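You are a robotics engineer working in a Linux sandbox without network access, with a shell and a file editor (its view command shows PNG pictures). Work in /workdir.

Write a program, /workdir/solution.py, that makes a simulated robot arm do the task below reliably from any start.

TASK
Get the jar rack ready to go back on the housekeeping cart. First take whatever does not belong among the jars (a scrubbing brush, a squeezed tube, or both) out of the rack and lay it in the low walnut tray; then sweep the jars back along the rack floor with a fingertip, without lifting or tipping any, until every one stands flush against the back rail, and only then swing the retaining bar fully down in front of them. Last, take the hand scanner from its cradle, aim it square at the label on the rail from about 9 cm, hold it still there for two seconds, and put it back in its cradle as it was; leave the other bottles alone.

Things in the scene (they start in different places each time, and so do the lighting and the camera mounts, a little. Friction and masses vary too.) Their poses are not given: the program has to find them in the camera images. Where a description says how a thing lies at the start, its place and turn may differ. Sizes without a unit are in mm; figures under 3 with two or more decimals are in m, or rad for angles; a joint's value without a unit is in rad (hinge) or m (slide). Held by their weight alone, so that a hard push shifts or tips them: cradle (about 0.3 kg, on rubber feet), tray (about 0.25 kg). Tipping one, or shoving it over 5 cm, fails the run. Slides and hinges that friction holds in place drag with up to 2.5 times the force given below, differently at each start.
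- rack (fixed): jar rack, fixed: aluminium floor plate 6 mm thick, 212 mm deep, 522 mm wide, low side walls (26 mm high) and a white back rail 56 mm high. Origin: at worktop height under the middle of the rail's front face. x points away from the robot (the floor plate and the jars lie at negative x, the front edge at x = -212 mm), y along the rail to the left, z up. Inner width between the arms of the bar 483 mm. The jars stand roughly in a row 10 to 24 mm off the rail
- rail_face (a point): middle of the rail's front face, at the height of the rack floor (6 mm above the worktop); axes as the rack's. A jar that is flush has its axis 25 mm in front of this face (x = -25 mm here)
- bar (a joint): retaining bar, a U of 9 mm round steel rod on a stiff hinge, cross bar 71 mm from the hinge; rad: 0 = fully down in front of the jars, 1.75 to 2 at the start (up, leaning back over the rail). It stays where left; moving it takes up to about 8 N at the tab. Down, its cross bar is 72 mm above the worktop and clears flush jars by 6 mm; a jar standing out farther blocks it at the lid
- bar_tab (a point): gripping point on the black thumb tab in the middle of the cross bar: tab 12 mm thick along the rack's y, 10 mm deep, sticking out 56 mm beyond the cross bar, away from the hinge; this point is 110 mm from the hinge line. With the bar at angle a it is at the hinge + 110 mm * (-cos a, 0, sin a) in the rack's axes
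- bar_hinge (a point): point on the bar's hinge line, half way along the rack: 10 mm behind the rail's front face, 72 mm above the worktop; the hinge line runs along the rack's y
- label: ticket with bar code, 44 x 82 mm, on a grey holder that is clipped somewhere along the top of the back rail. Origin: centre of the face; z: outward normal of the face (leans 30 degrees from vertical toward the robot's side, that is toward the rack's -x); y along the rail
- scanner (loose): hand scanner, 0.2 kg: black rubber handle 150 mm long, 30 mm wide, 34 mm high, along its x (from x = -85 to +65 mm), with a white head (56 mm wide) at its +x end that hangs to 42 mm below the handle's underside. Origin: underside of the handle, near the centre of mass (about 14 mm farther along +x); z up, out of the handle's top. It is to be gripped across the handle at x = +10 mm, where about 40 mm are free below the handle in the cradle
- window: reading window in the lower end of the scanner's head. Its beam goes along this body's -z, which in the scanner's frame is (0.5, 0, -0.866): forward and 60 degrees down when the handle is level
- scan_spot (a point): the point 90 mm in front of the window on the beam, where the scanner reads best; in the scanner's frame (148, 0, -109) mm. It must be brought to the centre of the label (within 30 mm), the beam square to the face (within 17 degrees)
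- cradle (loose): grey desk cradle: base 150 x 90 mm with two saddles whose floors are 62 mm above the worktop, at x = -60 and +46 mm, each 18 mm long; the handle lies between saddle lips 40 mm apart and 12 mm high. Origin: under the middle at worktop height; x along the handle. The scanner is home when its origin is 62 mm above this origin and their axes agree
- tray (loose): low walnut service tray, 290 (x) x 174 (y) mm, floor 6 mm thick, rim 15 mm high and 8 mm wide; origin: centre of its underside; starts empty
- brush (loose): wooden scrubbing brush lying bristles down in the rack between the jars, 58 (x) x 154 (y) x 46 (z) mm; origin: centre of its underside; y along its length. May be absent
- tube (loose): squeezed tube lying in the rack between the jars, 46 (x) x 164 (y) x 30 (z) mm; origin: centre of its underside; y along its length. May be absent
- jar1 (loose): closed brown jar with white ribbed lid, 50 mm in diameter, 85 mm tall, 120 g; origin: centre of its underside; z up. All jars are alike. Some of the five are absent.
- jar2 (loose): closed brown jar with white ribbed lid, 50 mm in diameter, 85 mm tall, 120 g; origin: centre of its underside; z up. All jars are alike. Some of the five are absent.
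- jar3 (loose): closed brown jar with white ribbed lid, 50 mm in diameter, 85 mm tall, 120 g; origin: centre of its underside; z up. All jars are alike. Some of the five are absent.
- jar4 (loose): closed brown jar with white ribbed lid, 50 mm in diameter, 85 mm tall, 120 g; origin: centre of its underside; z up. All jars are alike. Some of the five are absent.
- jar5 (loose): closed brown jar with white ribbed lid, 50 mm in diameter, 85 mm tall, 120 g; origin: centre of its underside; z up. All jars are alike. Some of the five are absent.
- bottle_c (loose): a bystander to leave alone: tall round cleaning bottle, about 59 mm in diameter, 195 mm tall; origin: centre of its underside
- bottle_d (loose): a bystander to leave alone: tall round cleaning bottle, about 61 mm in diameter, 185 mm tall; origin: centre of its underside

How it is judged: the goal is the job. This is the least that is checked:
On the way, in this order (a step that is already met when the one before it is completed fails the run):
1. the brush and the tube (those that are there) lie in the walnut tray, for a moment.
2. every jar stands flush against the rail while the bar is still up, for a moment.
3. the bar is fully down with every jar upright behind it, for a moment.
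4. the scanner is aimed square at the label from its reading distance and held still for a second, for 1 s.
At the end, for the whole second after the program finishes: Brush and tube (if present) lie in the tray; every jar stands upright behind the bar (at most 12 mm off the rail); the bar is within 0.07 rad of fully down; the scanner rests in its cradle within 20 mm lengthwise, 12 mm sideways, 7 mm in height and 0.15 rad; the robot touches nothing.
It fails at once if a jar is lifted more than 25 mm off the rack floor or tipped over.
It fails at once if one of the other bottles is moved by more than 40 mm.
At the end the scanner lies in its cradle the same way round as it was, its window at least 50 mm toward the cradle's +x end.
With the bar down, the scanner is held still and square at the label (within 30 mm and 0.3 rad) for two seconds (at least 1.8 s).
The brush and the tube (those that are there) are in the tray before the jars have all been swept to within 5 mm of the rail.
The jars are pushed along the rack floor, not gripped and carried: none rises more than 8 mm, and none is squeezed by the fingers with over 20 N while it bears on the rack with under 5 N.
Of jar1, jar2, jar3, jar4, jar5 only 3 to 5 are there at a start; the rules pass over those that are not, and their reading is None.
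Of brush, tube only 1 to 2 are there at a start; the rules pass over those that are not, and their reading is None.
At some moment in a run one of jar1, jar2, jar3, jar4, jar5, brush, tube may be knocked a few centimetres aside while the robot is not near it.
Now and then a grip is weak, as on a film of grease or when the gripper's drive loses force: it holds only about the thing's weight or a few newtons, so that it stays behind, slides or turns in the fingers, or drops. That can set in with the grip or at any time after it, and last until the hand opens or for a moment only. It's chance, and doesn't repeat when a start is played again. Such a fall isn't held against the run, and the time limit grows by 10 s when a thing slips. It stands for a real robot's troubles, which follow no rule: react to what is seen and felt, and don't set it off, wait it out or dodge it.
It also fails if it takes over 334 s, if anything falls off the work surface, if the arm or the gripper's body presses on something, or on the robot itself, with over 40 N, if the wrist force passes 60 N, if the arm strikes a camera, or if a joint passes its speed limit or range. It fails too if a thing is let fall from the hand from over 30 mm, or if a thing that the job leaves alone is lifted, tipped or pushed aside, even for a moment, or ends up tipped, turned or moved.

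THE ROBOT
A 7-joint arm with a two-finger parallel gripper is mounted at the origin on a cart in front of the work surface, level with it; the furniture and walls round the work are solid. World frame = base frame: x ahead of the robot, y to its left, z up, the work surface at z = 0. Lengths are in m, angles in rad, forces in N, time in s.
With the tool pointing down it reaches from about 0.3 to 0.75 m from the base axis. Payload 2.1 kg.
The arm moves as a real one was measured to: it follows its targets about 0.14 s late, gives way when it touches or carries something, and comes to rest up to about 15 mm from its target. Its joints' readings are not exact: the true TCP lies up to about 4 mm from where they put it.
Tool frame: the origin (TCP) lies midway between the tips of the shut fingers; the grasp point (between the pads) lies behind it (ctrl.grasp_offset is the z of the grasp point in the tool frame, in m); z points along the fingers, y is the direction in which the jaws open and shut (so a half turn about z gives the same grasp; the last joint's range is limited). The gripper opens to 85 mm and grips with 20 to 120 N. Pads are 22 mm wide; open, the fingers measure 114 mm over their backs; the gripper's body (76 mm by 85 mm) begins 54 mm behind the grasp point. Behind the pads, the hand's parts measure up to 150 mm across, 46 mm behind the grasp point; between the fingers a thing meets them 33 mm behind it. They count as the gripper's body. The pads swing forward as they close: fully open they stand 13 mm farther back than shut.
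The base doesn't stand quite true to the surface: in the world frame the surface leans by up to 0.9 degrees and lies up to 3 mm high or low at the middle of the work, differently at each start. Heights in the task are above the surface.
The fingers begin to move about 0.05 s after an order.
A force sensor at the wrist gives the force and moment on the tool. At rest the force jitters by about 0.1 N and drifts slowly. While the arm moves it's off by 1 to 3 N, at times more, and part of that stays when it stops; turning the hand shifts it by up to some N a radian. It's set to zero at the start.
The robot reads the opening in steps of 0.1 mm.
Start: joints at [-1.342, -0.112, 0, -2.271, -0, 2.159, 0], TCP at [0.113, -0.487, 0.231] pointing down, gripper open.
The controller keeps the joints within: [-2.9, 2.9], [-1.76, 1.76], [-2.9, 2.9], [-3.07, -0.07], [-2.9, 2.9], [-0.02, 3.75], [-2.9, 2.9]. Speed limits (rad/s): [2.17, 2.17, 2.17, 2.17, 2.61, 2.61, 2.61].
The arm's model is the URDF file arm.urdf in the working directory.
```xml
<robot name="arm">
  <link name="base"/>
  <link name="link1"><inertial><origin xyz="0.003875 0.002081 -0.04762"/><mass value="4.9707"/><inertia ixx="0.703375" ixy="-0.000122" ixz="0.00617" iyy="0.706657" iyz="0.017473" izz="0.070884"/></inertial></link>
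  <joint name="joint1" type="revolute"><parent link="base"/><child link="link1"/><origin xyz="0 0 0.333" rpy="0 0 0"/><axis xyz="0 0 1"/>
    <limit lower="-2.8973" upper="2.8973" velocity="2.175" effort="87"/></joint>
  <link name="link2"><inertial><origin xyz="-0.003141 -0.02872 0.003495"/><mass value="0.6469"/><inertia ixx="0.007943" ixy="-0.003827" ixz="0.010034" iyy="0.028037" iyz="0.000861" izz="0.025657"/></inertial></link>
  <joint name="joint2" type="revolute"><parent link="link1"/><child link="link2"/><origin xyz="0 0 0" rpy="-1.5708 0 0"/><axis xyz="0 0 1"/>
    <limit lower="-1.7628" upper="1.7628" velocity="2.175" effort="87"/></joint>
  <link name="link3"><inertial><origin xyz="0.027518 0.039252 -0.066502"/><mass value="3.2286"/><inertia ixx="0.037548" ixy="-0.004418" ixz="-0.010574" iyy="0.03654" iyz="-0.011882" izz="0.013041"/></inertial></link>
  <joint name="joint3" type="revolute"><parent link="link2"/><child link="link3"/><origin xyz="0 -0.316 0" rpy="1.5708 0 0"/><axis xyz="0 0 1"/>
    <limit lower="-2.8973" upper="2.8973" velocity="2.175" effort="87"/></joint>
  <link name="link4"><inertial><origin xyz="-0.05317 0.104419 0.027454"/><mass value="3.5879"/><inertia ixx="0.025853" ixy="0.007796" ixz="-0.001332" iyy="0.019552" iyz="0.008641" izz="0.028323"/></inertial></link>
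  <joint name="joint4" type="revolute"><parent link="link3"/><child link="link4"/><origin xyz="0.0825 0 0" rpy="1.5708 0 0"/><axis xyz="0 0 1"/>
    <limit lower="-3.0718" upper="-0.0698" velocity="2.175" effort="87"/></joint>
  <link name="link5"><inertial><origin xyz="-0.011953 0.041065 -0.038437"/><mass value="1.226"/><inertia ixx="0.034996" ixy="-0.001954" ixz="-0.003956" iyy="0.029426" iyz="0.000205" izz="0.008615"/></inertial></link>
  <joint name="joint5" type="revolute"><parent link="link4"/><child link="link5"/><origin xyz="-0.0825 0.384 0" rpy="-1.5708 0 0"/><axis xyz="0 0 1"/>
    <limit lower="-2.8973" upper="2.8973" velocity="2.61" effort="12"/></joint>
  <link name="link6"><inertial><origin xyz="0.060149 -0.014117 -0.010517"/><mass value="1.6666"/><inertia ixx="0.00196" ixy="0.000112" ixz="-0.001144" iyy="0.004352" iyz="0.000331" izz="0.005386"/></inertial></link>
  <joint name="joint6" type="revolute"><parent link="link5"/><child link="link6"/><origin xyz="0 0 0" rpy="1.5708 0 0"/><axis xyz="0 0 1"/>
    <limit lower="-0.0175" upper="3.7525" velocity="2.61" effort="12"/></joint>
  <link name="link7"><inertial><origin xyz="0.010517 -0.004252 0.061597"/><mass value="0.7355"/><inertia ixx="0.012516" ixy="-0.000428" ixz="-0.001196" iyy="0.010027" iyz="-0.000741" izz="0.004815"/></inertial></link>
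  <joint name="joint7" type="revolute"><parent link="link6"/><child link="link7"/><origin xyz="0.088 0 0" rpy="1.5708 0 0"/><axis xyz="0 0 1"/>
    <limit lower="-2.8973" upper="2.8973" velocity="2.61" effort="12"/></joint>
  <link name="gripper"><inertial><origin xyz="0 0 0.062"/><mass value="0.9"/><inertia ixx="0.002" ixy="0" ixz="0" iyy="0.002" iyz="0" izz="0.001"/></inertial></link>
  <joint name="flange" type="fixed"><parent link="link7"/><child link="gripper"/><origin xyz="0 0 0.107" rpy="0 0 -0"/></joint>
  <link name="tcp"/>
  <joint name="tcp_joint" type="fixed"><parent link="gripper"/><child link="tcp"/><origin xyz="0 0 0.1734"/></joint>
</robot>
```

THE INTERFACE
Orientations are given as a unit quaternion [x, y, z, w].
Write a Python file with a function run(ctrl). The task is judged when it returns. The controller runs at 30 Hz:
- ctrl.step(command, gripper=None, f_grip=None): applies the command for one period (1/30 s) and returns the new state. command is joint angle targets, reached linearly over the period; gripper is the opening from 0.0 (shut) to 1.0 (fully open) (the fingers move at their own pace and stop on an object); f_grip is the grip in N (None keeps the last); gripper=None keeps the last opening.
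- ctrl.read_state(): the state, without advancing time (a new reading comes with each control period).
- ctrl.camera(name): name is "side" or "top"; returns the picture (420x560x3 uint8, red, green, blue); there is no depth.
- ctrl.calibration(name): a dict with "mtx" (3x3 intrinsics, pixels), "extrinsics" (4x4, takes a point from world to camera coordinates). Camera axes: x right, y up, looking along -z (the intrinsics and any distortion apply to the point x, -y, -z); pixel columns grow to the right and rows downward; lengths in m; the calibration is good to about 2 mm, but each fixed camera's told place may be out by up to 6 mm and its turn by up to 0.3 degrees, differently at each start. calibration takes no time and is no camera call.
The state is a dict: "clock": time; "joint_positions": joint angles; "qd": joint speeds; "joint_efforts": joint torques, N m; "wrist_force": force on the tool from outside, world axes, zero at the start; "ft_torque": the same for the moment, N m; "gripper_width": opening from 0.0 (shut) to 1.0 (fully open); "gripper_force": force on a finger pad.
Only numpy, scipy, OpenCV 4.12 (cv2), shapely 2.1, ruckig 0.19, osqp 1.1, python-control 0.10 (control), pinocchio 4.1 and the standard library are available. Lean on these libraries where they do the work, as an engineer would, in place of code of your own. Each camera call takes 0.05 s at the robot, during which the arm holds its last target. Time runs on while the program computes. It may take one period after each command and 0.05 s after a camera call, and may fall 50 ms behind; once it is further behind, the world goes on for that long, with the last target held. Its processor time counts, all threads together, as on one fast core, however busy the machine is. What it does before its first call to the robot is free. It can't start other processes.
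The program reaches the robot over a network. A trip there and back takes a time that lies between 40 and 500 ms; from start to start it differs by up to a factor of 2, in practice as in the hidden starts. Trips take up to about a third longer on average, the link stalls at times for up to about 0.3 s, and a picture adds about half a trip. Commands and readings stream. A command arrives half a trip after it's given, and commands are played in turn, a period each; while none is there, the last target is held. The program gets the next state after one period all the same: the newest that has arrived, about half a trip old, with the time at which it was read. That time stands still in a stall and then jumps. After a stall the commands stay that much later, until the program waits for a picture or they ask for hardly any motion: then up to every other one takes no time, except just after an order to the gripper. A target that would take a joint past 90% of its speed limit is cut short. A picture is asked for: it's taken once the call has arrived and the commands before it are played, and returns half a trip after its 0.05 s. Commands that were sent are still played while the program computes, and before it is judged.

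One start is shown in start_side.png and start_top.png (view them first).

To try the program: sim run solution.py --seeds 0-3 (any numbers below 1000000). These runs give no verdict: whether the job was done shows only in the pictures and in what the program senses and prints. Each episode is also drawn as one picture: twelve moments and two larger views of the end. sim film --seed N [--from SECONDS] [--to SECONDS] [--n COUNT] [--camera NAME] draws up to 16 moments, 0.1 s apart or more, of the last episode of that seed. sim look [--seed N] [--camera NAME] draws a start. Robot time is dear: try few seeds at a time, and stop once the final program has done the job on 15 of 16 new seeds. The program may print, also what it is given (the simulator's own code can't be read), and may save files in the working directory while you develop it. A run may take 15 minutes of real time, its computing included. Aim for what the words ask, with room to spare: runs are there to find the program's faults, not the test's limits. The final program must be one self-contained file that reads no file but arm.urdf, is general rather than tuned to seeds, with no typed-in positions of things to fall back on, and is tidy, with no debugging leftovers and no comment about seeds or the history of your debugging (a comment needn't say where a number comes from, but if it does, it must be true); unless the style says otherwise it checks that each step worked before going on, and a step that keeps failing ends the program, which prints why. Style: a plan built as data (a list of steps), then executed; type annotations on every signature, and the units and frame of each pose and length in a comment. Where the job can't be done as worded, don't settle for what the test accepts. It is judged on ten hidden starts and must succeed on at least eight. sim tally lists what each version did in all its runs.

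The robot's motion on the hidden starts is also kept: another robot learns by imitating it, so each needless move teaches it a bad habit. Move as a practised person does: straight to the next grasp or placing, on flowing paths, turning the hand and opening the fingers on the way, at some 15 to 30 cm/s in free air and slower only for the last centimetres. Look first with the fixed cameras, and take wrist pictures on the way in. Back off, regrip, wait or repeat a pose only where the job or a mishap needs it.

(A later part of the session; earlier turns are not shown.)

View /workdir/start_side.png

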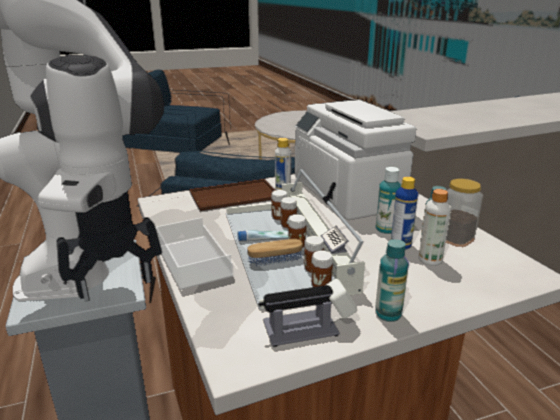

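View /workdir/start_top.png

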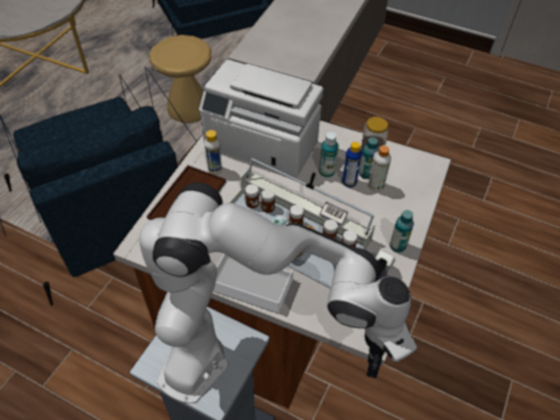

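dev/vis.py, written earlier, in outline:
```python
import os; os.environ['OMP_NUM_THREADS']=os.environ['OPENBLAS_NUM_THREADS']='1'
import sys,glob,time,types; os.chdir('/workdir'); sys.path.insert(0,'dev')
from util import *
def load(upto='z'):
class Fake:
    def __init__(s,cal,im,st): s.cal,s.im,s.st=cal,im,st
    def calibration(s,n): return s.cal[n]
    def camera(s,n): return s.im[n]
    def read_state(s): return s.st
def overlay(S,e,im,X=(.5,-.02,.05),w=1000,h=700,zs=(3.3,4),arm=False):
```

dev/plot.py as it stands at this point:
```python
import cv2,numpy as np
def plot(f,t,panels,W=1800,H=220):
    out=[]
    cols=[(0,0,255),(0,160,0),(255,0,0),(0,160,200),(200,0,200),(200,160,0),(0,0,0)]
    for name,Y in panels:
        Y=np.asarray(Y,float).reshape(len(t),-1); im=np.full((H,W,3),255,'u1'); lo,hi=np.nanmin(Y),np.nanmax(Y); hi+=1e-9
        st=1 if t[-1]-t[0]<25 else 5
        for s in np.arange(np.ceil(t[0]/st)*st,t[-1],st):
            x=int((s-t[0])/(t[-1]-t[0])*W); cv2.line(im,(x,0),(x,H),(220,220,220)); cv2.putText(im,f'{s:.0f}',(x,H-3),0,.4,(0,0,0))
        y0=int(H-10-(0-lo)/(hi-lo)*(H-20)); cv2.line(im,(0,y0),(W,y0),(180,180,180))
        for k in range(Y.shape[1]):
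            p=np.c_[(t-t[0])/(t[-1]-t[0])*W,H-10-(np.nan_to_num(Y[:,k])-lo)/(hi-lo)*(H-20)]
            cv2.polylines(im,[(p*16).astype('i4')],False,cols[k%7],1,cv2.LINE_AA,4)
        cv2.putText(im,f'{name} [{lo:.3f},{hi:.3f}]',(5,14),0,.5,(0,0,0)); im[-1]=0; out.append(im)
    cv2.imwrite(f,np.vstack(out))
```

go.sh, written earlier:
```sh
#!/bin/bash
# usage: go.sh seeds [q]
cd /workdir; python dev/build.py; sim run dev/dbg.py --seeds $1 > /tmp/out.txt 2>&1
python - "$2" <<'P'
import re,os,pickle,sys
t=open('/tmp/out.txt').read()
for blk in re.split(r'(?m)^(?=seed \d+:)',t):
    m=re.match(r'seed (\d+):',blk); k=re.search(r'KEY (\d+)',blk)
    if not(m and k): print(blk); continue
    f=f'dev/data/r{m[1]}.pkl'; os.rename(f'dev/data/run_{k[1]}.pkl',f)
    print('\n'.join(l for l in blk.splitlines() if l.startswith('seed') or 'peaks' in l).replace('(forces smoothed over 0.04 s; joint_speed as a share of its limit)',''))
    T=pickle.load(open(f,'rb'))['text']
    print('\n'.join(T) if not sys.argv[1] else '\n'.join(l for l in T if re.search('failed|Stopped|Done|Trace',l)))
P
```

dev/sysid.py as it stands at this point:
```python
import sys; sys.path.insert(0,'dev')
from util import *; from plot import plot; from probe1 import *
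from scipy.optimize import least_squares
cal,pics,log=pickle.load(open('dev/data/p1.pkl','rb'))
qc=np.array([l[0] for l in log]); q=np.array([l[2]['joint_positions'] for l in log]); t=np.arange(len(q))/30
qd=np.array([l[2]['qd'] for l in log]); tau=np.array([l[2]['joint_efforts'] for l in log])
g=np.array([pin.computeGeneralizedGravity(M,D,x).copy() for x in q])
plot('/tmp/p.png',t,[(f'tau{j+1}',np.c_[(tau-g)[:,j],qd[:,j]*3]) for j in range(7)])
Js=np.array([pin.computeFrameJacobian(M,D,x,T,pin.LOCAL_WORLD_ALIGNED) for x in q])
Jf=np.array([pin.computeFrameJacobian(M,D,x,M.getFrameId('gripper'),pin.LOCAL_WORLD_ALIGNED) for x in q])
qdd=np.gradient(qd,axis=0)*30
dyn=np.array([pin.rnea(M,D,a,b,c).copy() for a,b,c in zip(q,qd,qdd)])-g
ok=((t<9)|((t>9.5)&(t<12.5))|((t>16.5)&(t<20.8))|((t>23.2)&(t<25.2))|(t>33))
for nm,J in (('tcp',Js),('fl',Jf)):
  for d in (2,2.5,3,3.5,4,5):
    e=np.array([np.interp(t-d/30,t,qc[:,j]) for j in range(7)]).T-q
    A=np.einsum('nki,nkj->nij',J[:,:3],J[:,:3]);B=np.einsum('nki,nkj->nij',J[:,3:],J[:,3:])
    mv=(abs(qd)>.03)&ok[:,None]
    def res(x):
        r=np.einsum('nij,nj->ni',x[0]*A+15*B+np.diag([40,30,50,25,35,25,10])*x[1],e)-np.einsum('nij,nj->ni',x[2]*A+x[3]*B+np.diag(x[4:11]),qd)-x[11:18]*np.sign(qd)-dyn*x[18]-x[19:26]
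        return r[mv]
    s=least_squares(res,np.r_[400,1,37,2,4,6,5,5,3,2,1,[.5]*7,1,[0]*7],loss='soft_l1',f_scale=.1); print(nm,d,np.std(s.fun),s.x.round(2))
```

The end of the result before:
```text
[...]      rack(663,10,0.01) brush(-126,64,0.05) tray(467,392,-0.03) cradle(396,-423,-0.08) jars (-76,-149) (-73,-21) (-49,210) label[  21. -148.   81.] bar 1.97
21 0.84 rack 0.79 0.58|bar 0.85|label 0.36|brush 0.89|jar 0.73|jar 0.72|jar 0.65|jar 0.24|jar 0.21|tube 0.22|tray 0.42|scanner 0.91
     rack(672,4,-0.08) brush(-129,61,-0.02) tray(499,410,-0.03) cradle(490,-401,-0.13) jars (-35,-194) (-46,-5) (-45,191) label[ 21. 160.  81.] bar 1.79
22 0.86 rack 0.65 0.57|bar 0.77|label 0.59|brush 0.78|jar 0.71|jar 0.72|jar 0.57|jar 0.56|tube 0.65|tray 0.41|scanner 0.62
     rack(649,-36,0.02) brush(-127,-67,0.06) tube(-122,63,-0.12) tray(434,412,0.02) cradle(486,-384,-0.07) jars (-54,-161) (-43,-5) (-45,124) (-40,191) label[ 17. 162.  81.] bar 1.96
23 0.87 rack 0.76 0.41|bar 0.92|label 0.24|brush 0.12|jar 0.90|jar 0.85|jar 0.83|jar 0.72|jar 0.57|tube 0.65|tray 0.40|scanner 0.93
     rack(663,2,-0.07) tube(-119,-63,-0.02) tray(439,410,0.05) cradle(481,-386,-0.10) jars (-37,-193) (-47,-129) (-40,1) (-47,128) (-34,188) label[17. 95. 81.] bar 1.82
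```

```bash
cd /workdir; dev/go.sh 0
```

```text

seed 0: ran (59.38 s, 2.33 s of it while the program computed)
  peaks : {'wrist_N': 25.92, 'joint_speed': 0.76}
seed 0 drawn, picture: /workdir/pics/film_27_0.png
  0.0 s: find everything
        rack 0.820 0.548 | bar 0.734 | label 0.472 | brush 0.772 | jar 0.711 | jar 0.691 | jar 0.600 | jar 0.567 | jar 0.548 | tube 0.657 | tray 0.399 | scanner 0.807
  0.0 s: lay the tube in the tray
        check tube 0.575 0.000 | check brush 1.020 0.000 | check jar0 0.736 0.000 | check jar1 0.772 0.000 | check jar2 0.690 0.000 | check jar3 0.602 0.000 | check jar4 0.573 0.000
 10.0 s: lay the brush in the tray
        check tube 0.616 0.000 | check brush 0.522 0.000 | jar 0.798 | jar 0.770 | jar 0.727 | jar 0.622 | jar 0.569 | label 0.443
 18.1 s: sweep the jars to the rail
        push 0.063 0.136 True 0.005 [-7.9392 -0.6868  5.4373] | check jar1 0.767 0.000 | check jar2 0.788 0.000 | check jar3 0.384 0.386 | check jar4 0.475 0.000 | push 0.016 0.202 True 0.002 [-7.4939 -0.6302  4.8362] | check jar1 0.758 0.000 | check jar2 0.754 0.000 | check jar4 0.479 0.000 | push 0.012 0.002 True 0.003 [-7.3944  0.4258  5.5036] | check jar1 0.763 0.000 | check jar4 0.497 0.000 | push 0.012 -0.131 True -0.004 [-1.0817 -0.2443 -0.3135] | check jar1 0.775 0.000 | push 0.022 -0.200 True 0.004 [-6.3867  0.8226  4.013 ]
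 31.5 s: swing the bar down
        check jar0 0.681 0.000 | check jar1 0.752 0.000 | check jar2 0.707 0.000 | check jar3 0.401 0.405 | check jar4 0.687 0.000 | gaps [np.float64(-1.1), np.float64(0.3), np.float64(-1.0), np.float64(-1.1), np.float64(11.8)]
 35.3 s: sweep the jars to the rail
        push 0.012 -0.131 True 0.003 [-6.4872  0.9718  4.7435]
 38.0 s: swing the bar down
        check jar0 0.682 0.000 | check jar1 0.756 0.000 | check jar2 0.692 0.000 | check jar3 0.406 0.404 | check jar4 0.700 0.000 | gaps [np.float64(-1.0), np.float64(0.5), np.float64(-1.0), np.float64(-1.1), np.float64(-0.4)] | bar True -0.016 5.943 [-13.1981   2.3104  18.4909] 0.012
 43.6 s: take the scanner
        held [-0.0138 -0.0002 -0.001 ] -0.009 in cradle [0.0013 0.0006 0.062 ]
 47.1 s: scan the label
        in hand 0.614 0.614 [-0.0131 -0.     -0.0021] [-0.      0.0022  0.    ] | aim [ 0.0001 -0.0036 -0.0003] [-0.0026  0.0021  0.0018] | in hand 0.561 0.635 [-0.0128 -0.     -0.0006] [-0.     -0.0009  0.    ] | aim [ 0.0007 -0.0018 -0.0009] [-0.0023  0.0001  0.0024]
 52.8 s: put the scanner back
        laid [ 0.001  -0.0004 -0.0027]
 56.5 s: look the job over
        check tube 0.872 0.000 | check brush 1.020 0.000 | check jar0 0.170 0.170 | check jar1 0.453 0.000 | check jar2 0.284 0.281 | check jar3 0.226 0.217 | check jar4 0.411 0.436 | bar 0.200
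Done: rack cleared, jars flush, bar down, label scanned, scanner back in its cradle.
end
```

View /workdir/pics/film_27_0.png

```bash
cd /workdir/dev; cat > pl.py <<'E'
from vis import *
from plot import plot
S=load('a'); K=S.Kinematics(); r=pickle.load(open(f'dev/data/r{sys.argv[1]}.pkl','rb')); st=r['steps']
t=np.array([s[3]['clock'] for s in st]); p=np.array([K.tool(s[3]['joint_positions'])[:3,3] for s in st]); w=np.array([K.tool(s[1])[:3,3] for s in st])
d=int(sys.argv[4]) if len(sys.argv)>4 else 3; ws=np.r_[np.repeat(w[:1],d,0),w[:-d]]
v=np.array([np.linalg.norm(K.jacobian(s[3]['joint_positions'],K.tcp)[:3]@s[3]['qd']) for s in st])
m=(t>float(sys.argv[2]))&(t<float(sys.argv[3]))
P=[('pos',p),('err',(p-ws).clip(-.015,.015)),('v',v),('F',np.array([s[3]['wrist_force'] for s in st])),('width,gf/1000',np.array([(s[3]['gripper_width']*.085,s[3]['gripper_force']/1000) for s in st])),('q',np.array([s[3]['joint_positions'] for s in st]))]
plot('/tmp/p.png',t[m],[(n,y[m]) for n,y in P])
E
python pl.py 0 0 100
```

View /tmp/p.png

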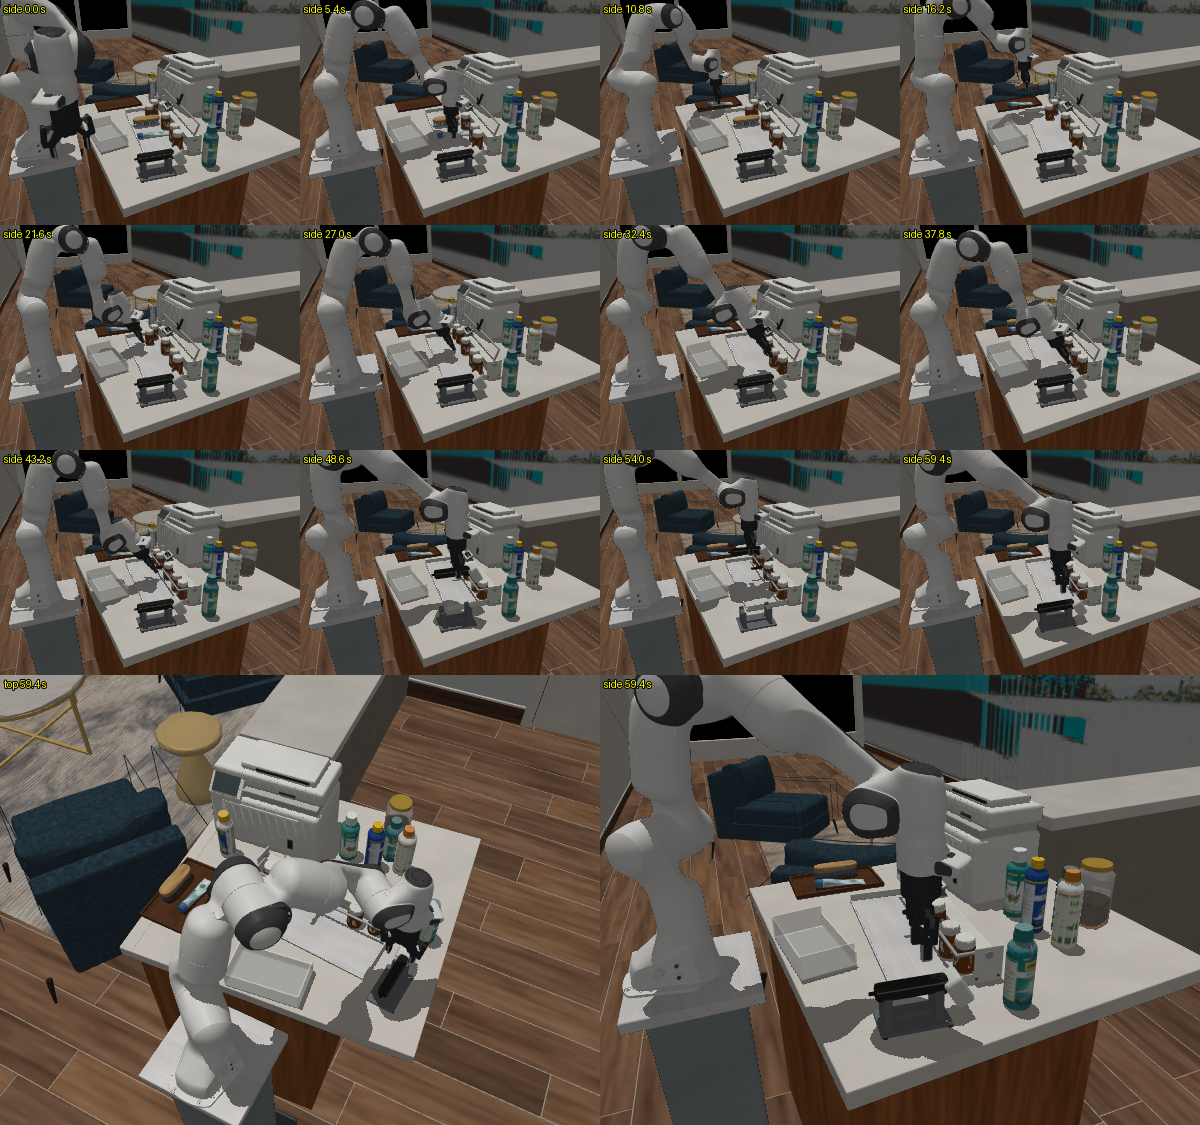

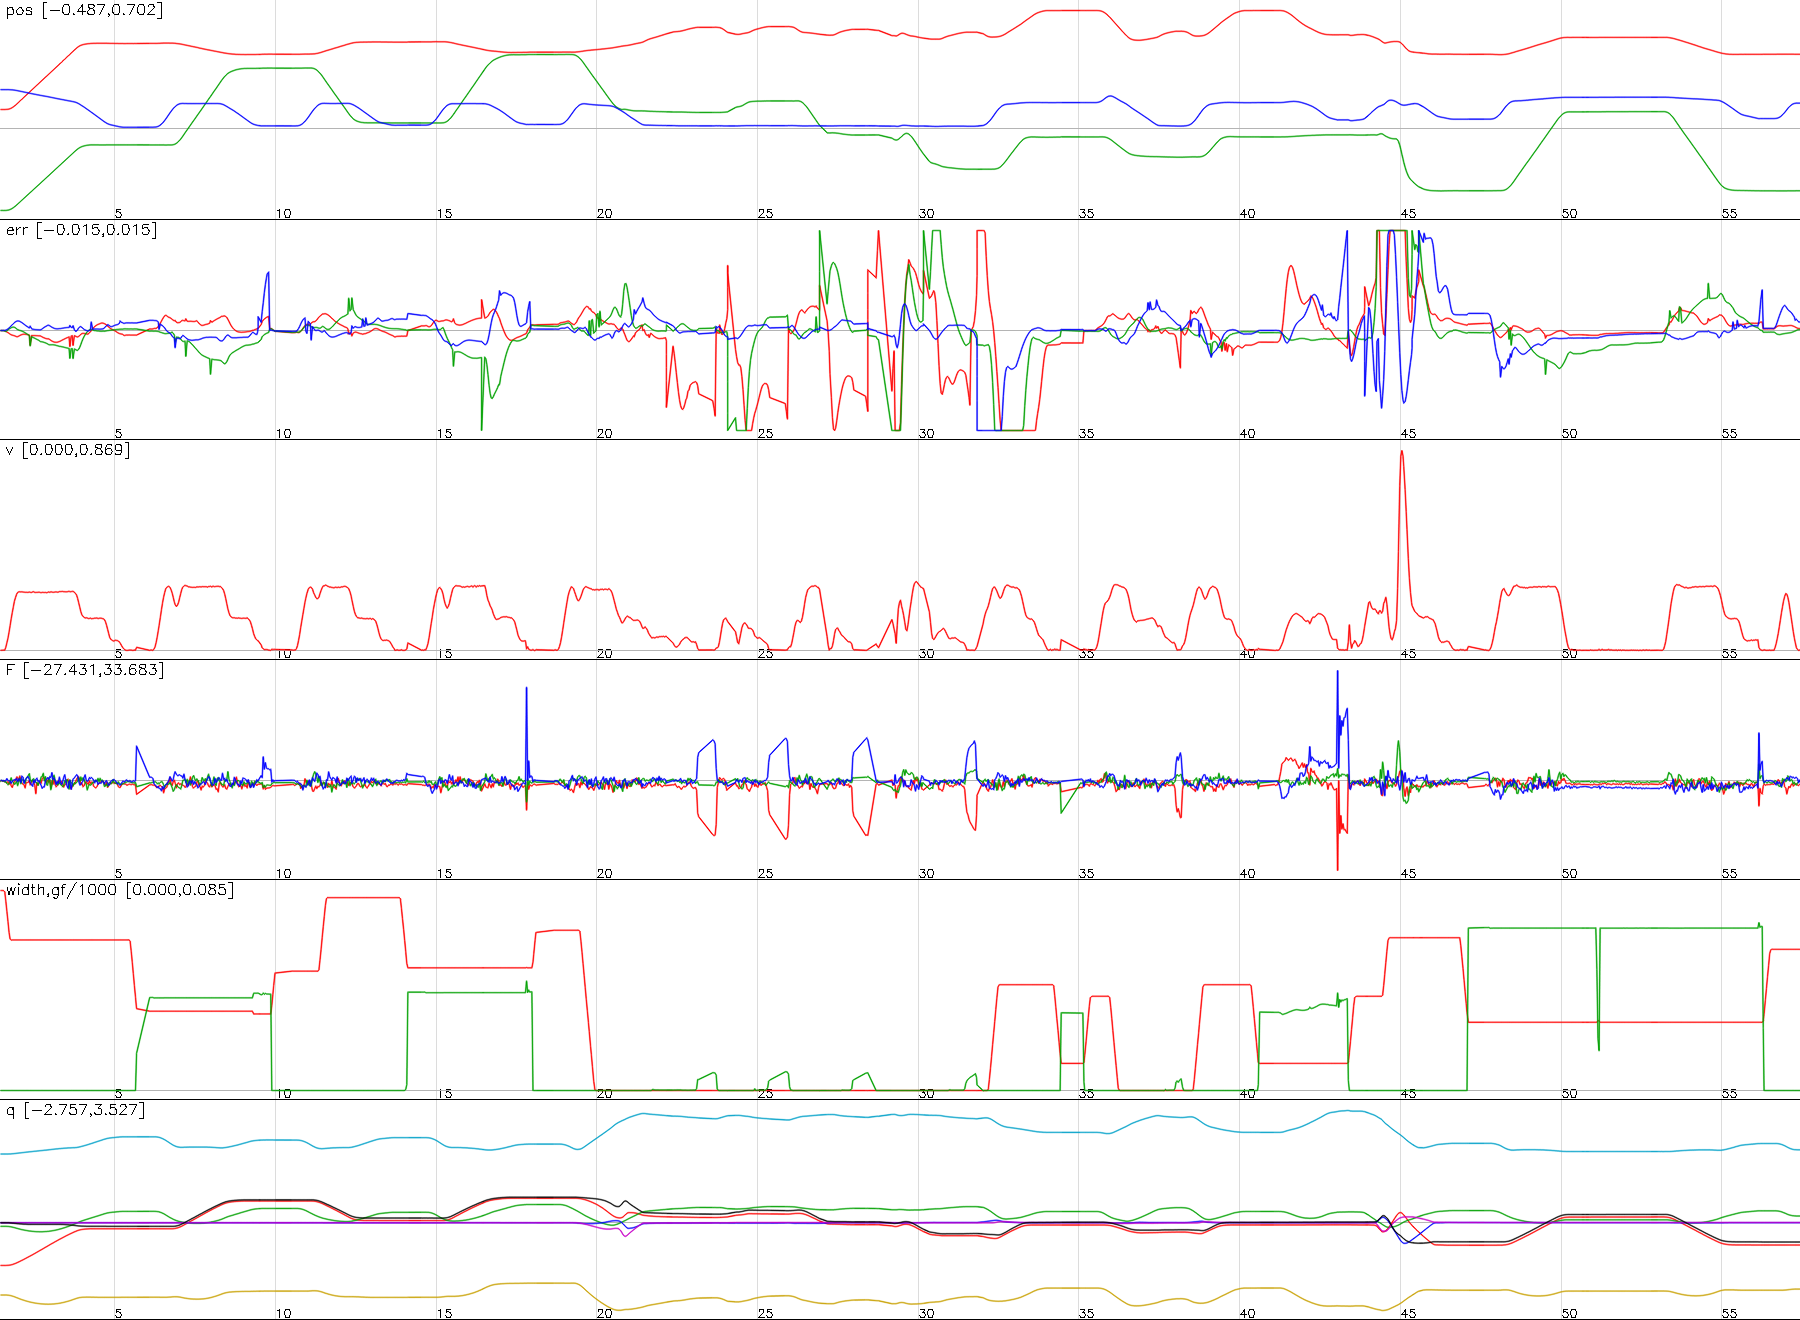

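```bash
cd /workdir/dev; python pl.py 0 20 34; python - <<'E'
from vis import *
r=pickle.load(open('dev/data/r0.pkl','rb')); st=r['steps']
t=np.array([s[3]['clock'] for s in st]); d=np.diff(t)
print([(round(t[i],2),round(d[i],3)) for i in range(len(d)) if d[i]>.06 and 18<t[i]<48])
print([(n,round(s['clock'],2)) for n,im,s,k in r['pics']])
for k,nv,sc in r['scenes']: print(k,*[(n,(sc[n][0][:3,3]*1e3).round(1)) for n in ('rack','tray','cradle') if n in sc])
E
```

View /tmp/p.png

```text
[(np.float64(18.09), np.float64(0.567)), (np.float64(22.15), np.float64(0.208)), (np.float64(23.16), np.float64(0.433)), (np.float64(24.06), np.float64(0.242)), (np.float64(25.37), np.float64(0.483)), (np.float64(26.92), np.float64(0.233)), (np.float64(27.98), np.float64(0.367)), (np.float64(28.42), np.float64(0.258)), (np.float64(28.75), np.float64(0.417)), (np.float64(30.15), np.float64(0.183)), (np.float64(31.82), np.float64(0.183)), (np.float64(34.43), np.float64(0.608)), (np.float64(40.61), np.float64(0.458)), (np.float64(43.88), np.float64(0.125)), (np.float64(45.35), np.float64(0.083)), (np.float64(45.56), np.float64(0.142)), (np.float64(47.1), np.float64(0.508))]
[('side', 0.12), ('top', 0.27), ('side', 5.83), ('top', 5.98), ('side', 10.18), ('top', 10.32), ('side', 14.27), ('top', 14.42), ('side', 18.32), ('top', 18.46), ('side', 23.51), ('side', 25.76), ('side', 28.32), ('side', 29.13), ('side', 34.75), ('top', 34.9), ('side', 40.77), ('top', 40.92), ('side', 47.36), ('top', 47.52), ('side', 50.73), ('side', 52.92), ('side', 57.6), ('top', 57.74)]
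2
2 ('rack', array([647.2, -45.6,  -1.3])) ('tray', array([453.5, 401.2,   2.9])) ('cradle', array([ 427.7, -369.7,   -3.1]))
4 ('rack', array([645.7, -44.4,  -2.4])) ('tray', array([452.8, 400.5,   2.8])) ('cradle', array([ 426.2, -369.5,   -3.4]))
6 ('rack', array([645.2, -44.2,  -2.3])) ('tray', array([451.8, 400.6,   2.8])) ('cradle', array([ 426.1, -369. ,   -3.7]))
8 ('rack', array([645. , -44. ,  -2.8])) ('tray', array([452.2, 400.6,   2.5])) ('cradle', array([ 425.7, -369.3,   -3.8]))
10 ('rack', array([645. , -44. ,  -2.9])) ('tray', array([452.1, 400.7,   2.4])) ('cradle', array([ 425.7, -369.1,   -4.1]))
11 ('rack', array([646.2, -43.8,  -3. ])) ('tray', array([453.4, 401.7,   1.7])) ('cradle', array([ 426.5, -368.9,   -4.3]))
12 ('rack', array([646.4, -43.8,  -3.1])) ('tray', array([453.7, 402.2,   1.3])) ('cradle', array([ 426.7, -368.9,   -4.3]))
13 ('rack', array([646.9, -43.6,  -3. ])) ('tray', array([454.1, 402.5,   1.2])) ('cradle', array([ 427.1, -368.8,   -4.4]))
14 ('rack', array([646.2, -43.9,  -3.3])) ('tray', array([453.6, 402.2,   1. ])) ('cradle', array([ 426.4, -369. ,   -4.5]))
16 ('rack', array([646.6, -43.5,  -3.3])) ('tray', array([453.6, 402.2,   1. ])) ('cradle', array([ 427. , -368.7,   -4.8]))
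18 ('rack', array([646.9, -43.4,  -3.2])) ('tray', array([453.7, 402.4,   0.8])) ('cradle', array([ 427.3, -368.6,   -4.9]))
20 ('rack', array([646.8, -43.4,  -3.2])) ('tray', array([453.7, 402.4,   0.8])) ('cradle', array([ 427.3, -368.4,   -4.9]))
21 ('rack', array([646.8, -43.4,  -3.2])) ('tray', array([453.6, 402.5,   0.7])) ('cradle', array([ 427.3, -368.4,   -4.9]))
22 ('rack', array([646.8, -43.3,  -3.2])) ('tray', array([453.5, 402.5,   0.6])) ('cradle', array([ 427.3, -368.4,   -4.9]))
24 ('rack', array([646.6, -43.4,  -3.1])) ('tray', array([453.5, 402.7,   0.6])) ('cradle', array([ 427.2, -368.3,   -4.7]))
24 ('rack', array([646.6, -43.4,  -3.1])) ('tray', array([453.4, 402.6,   0.6])) ('cradle', array([ 427.2, -368.4,   -4.7]))
```

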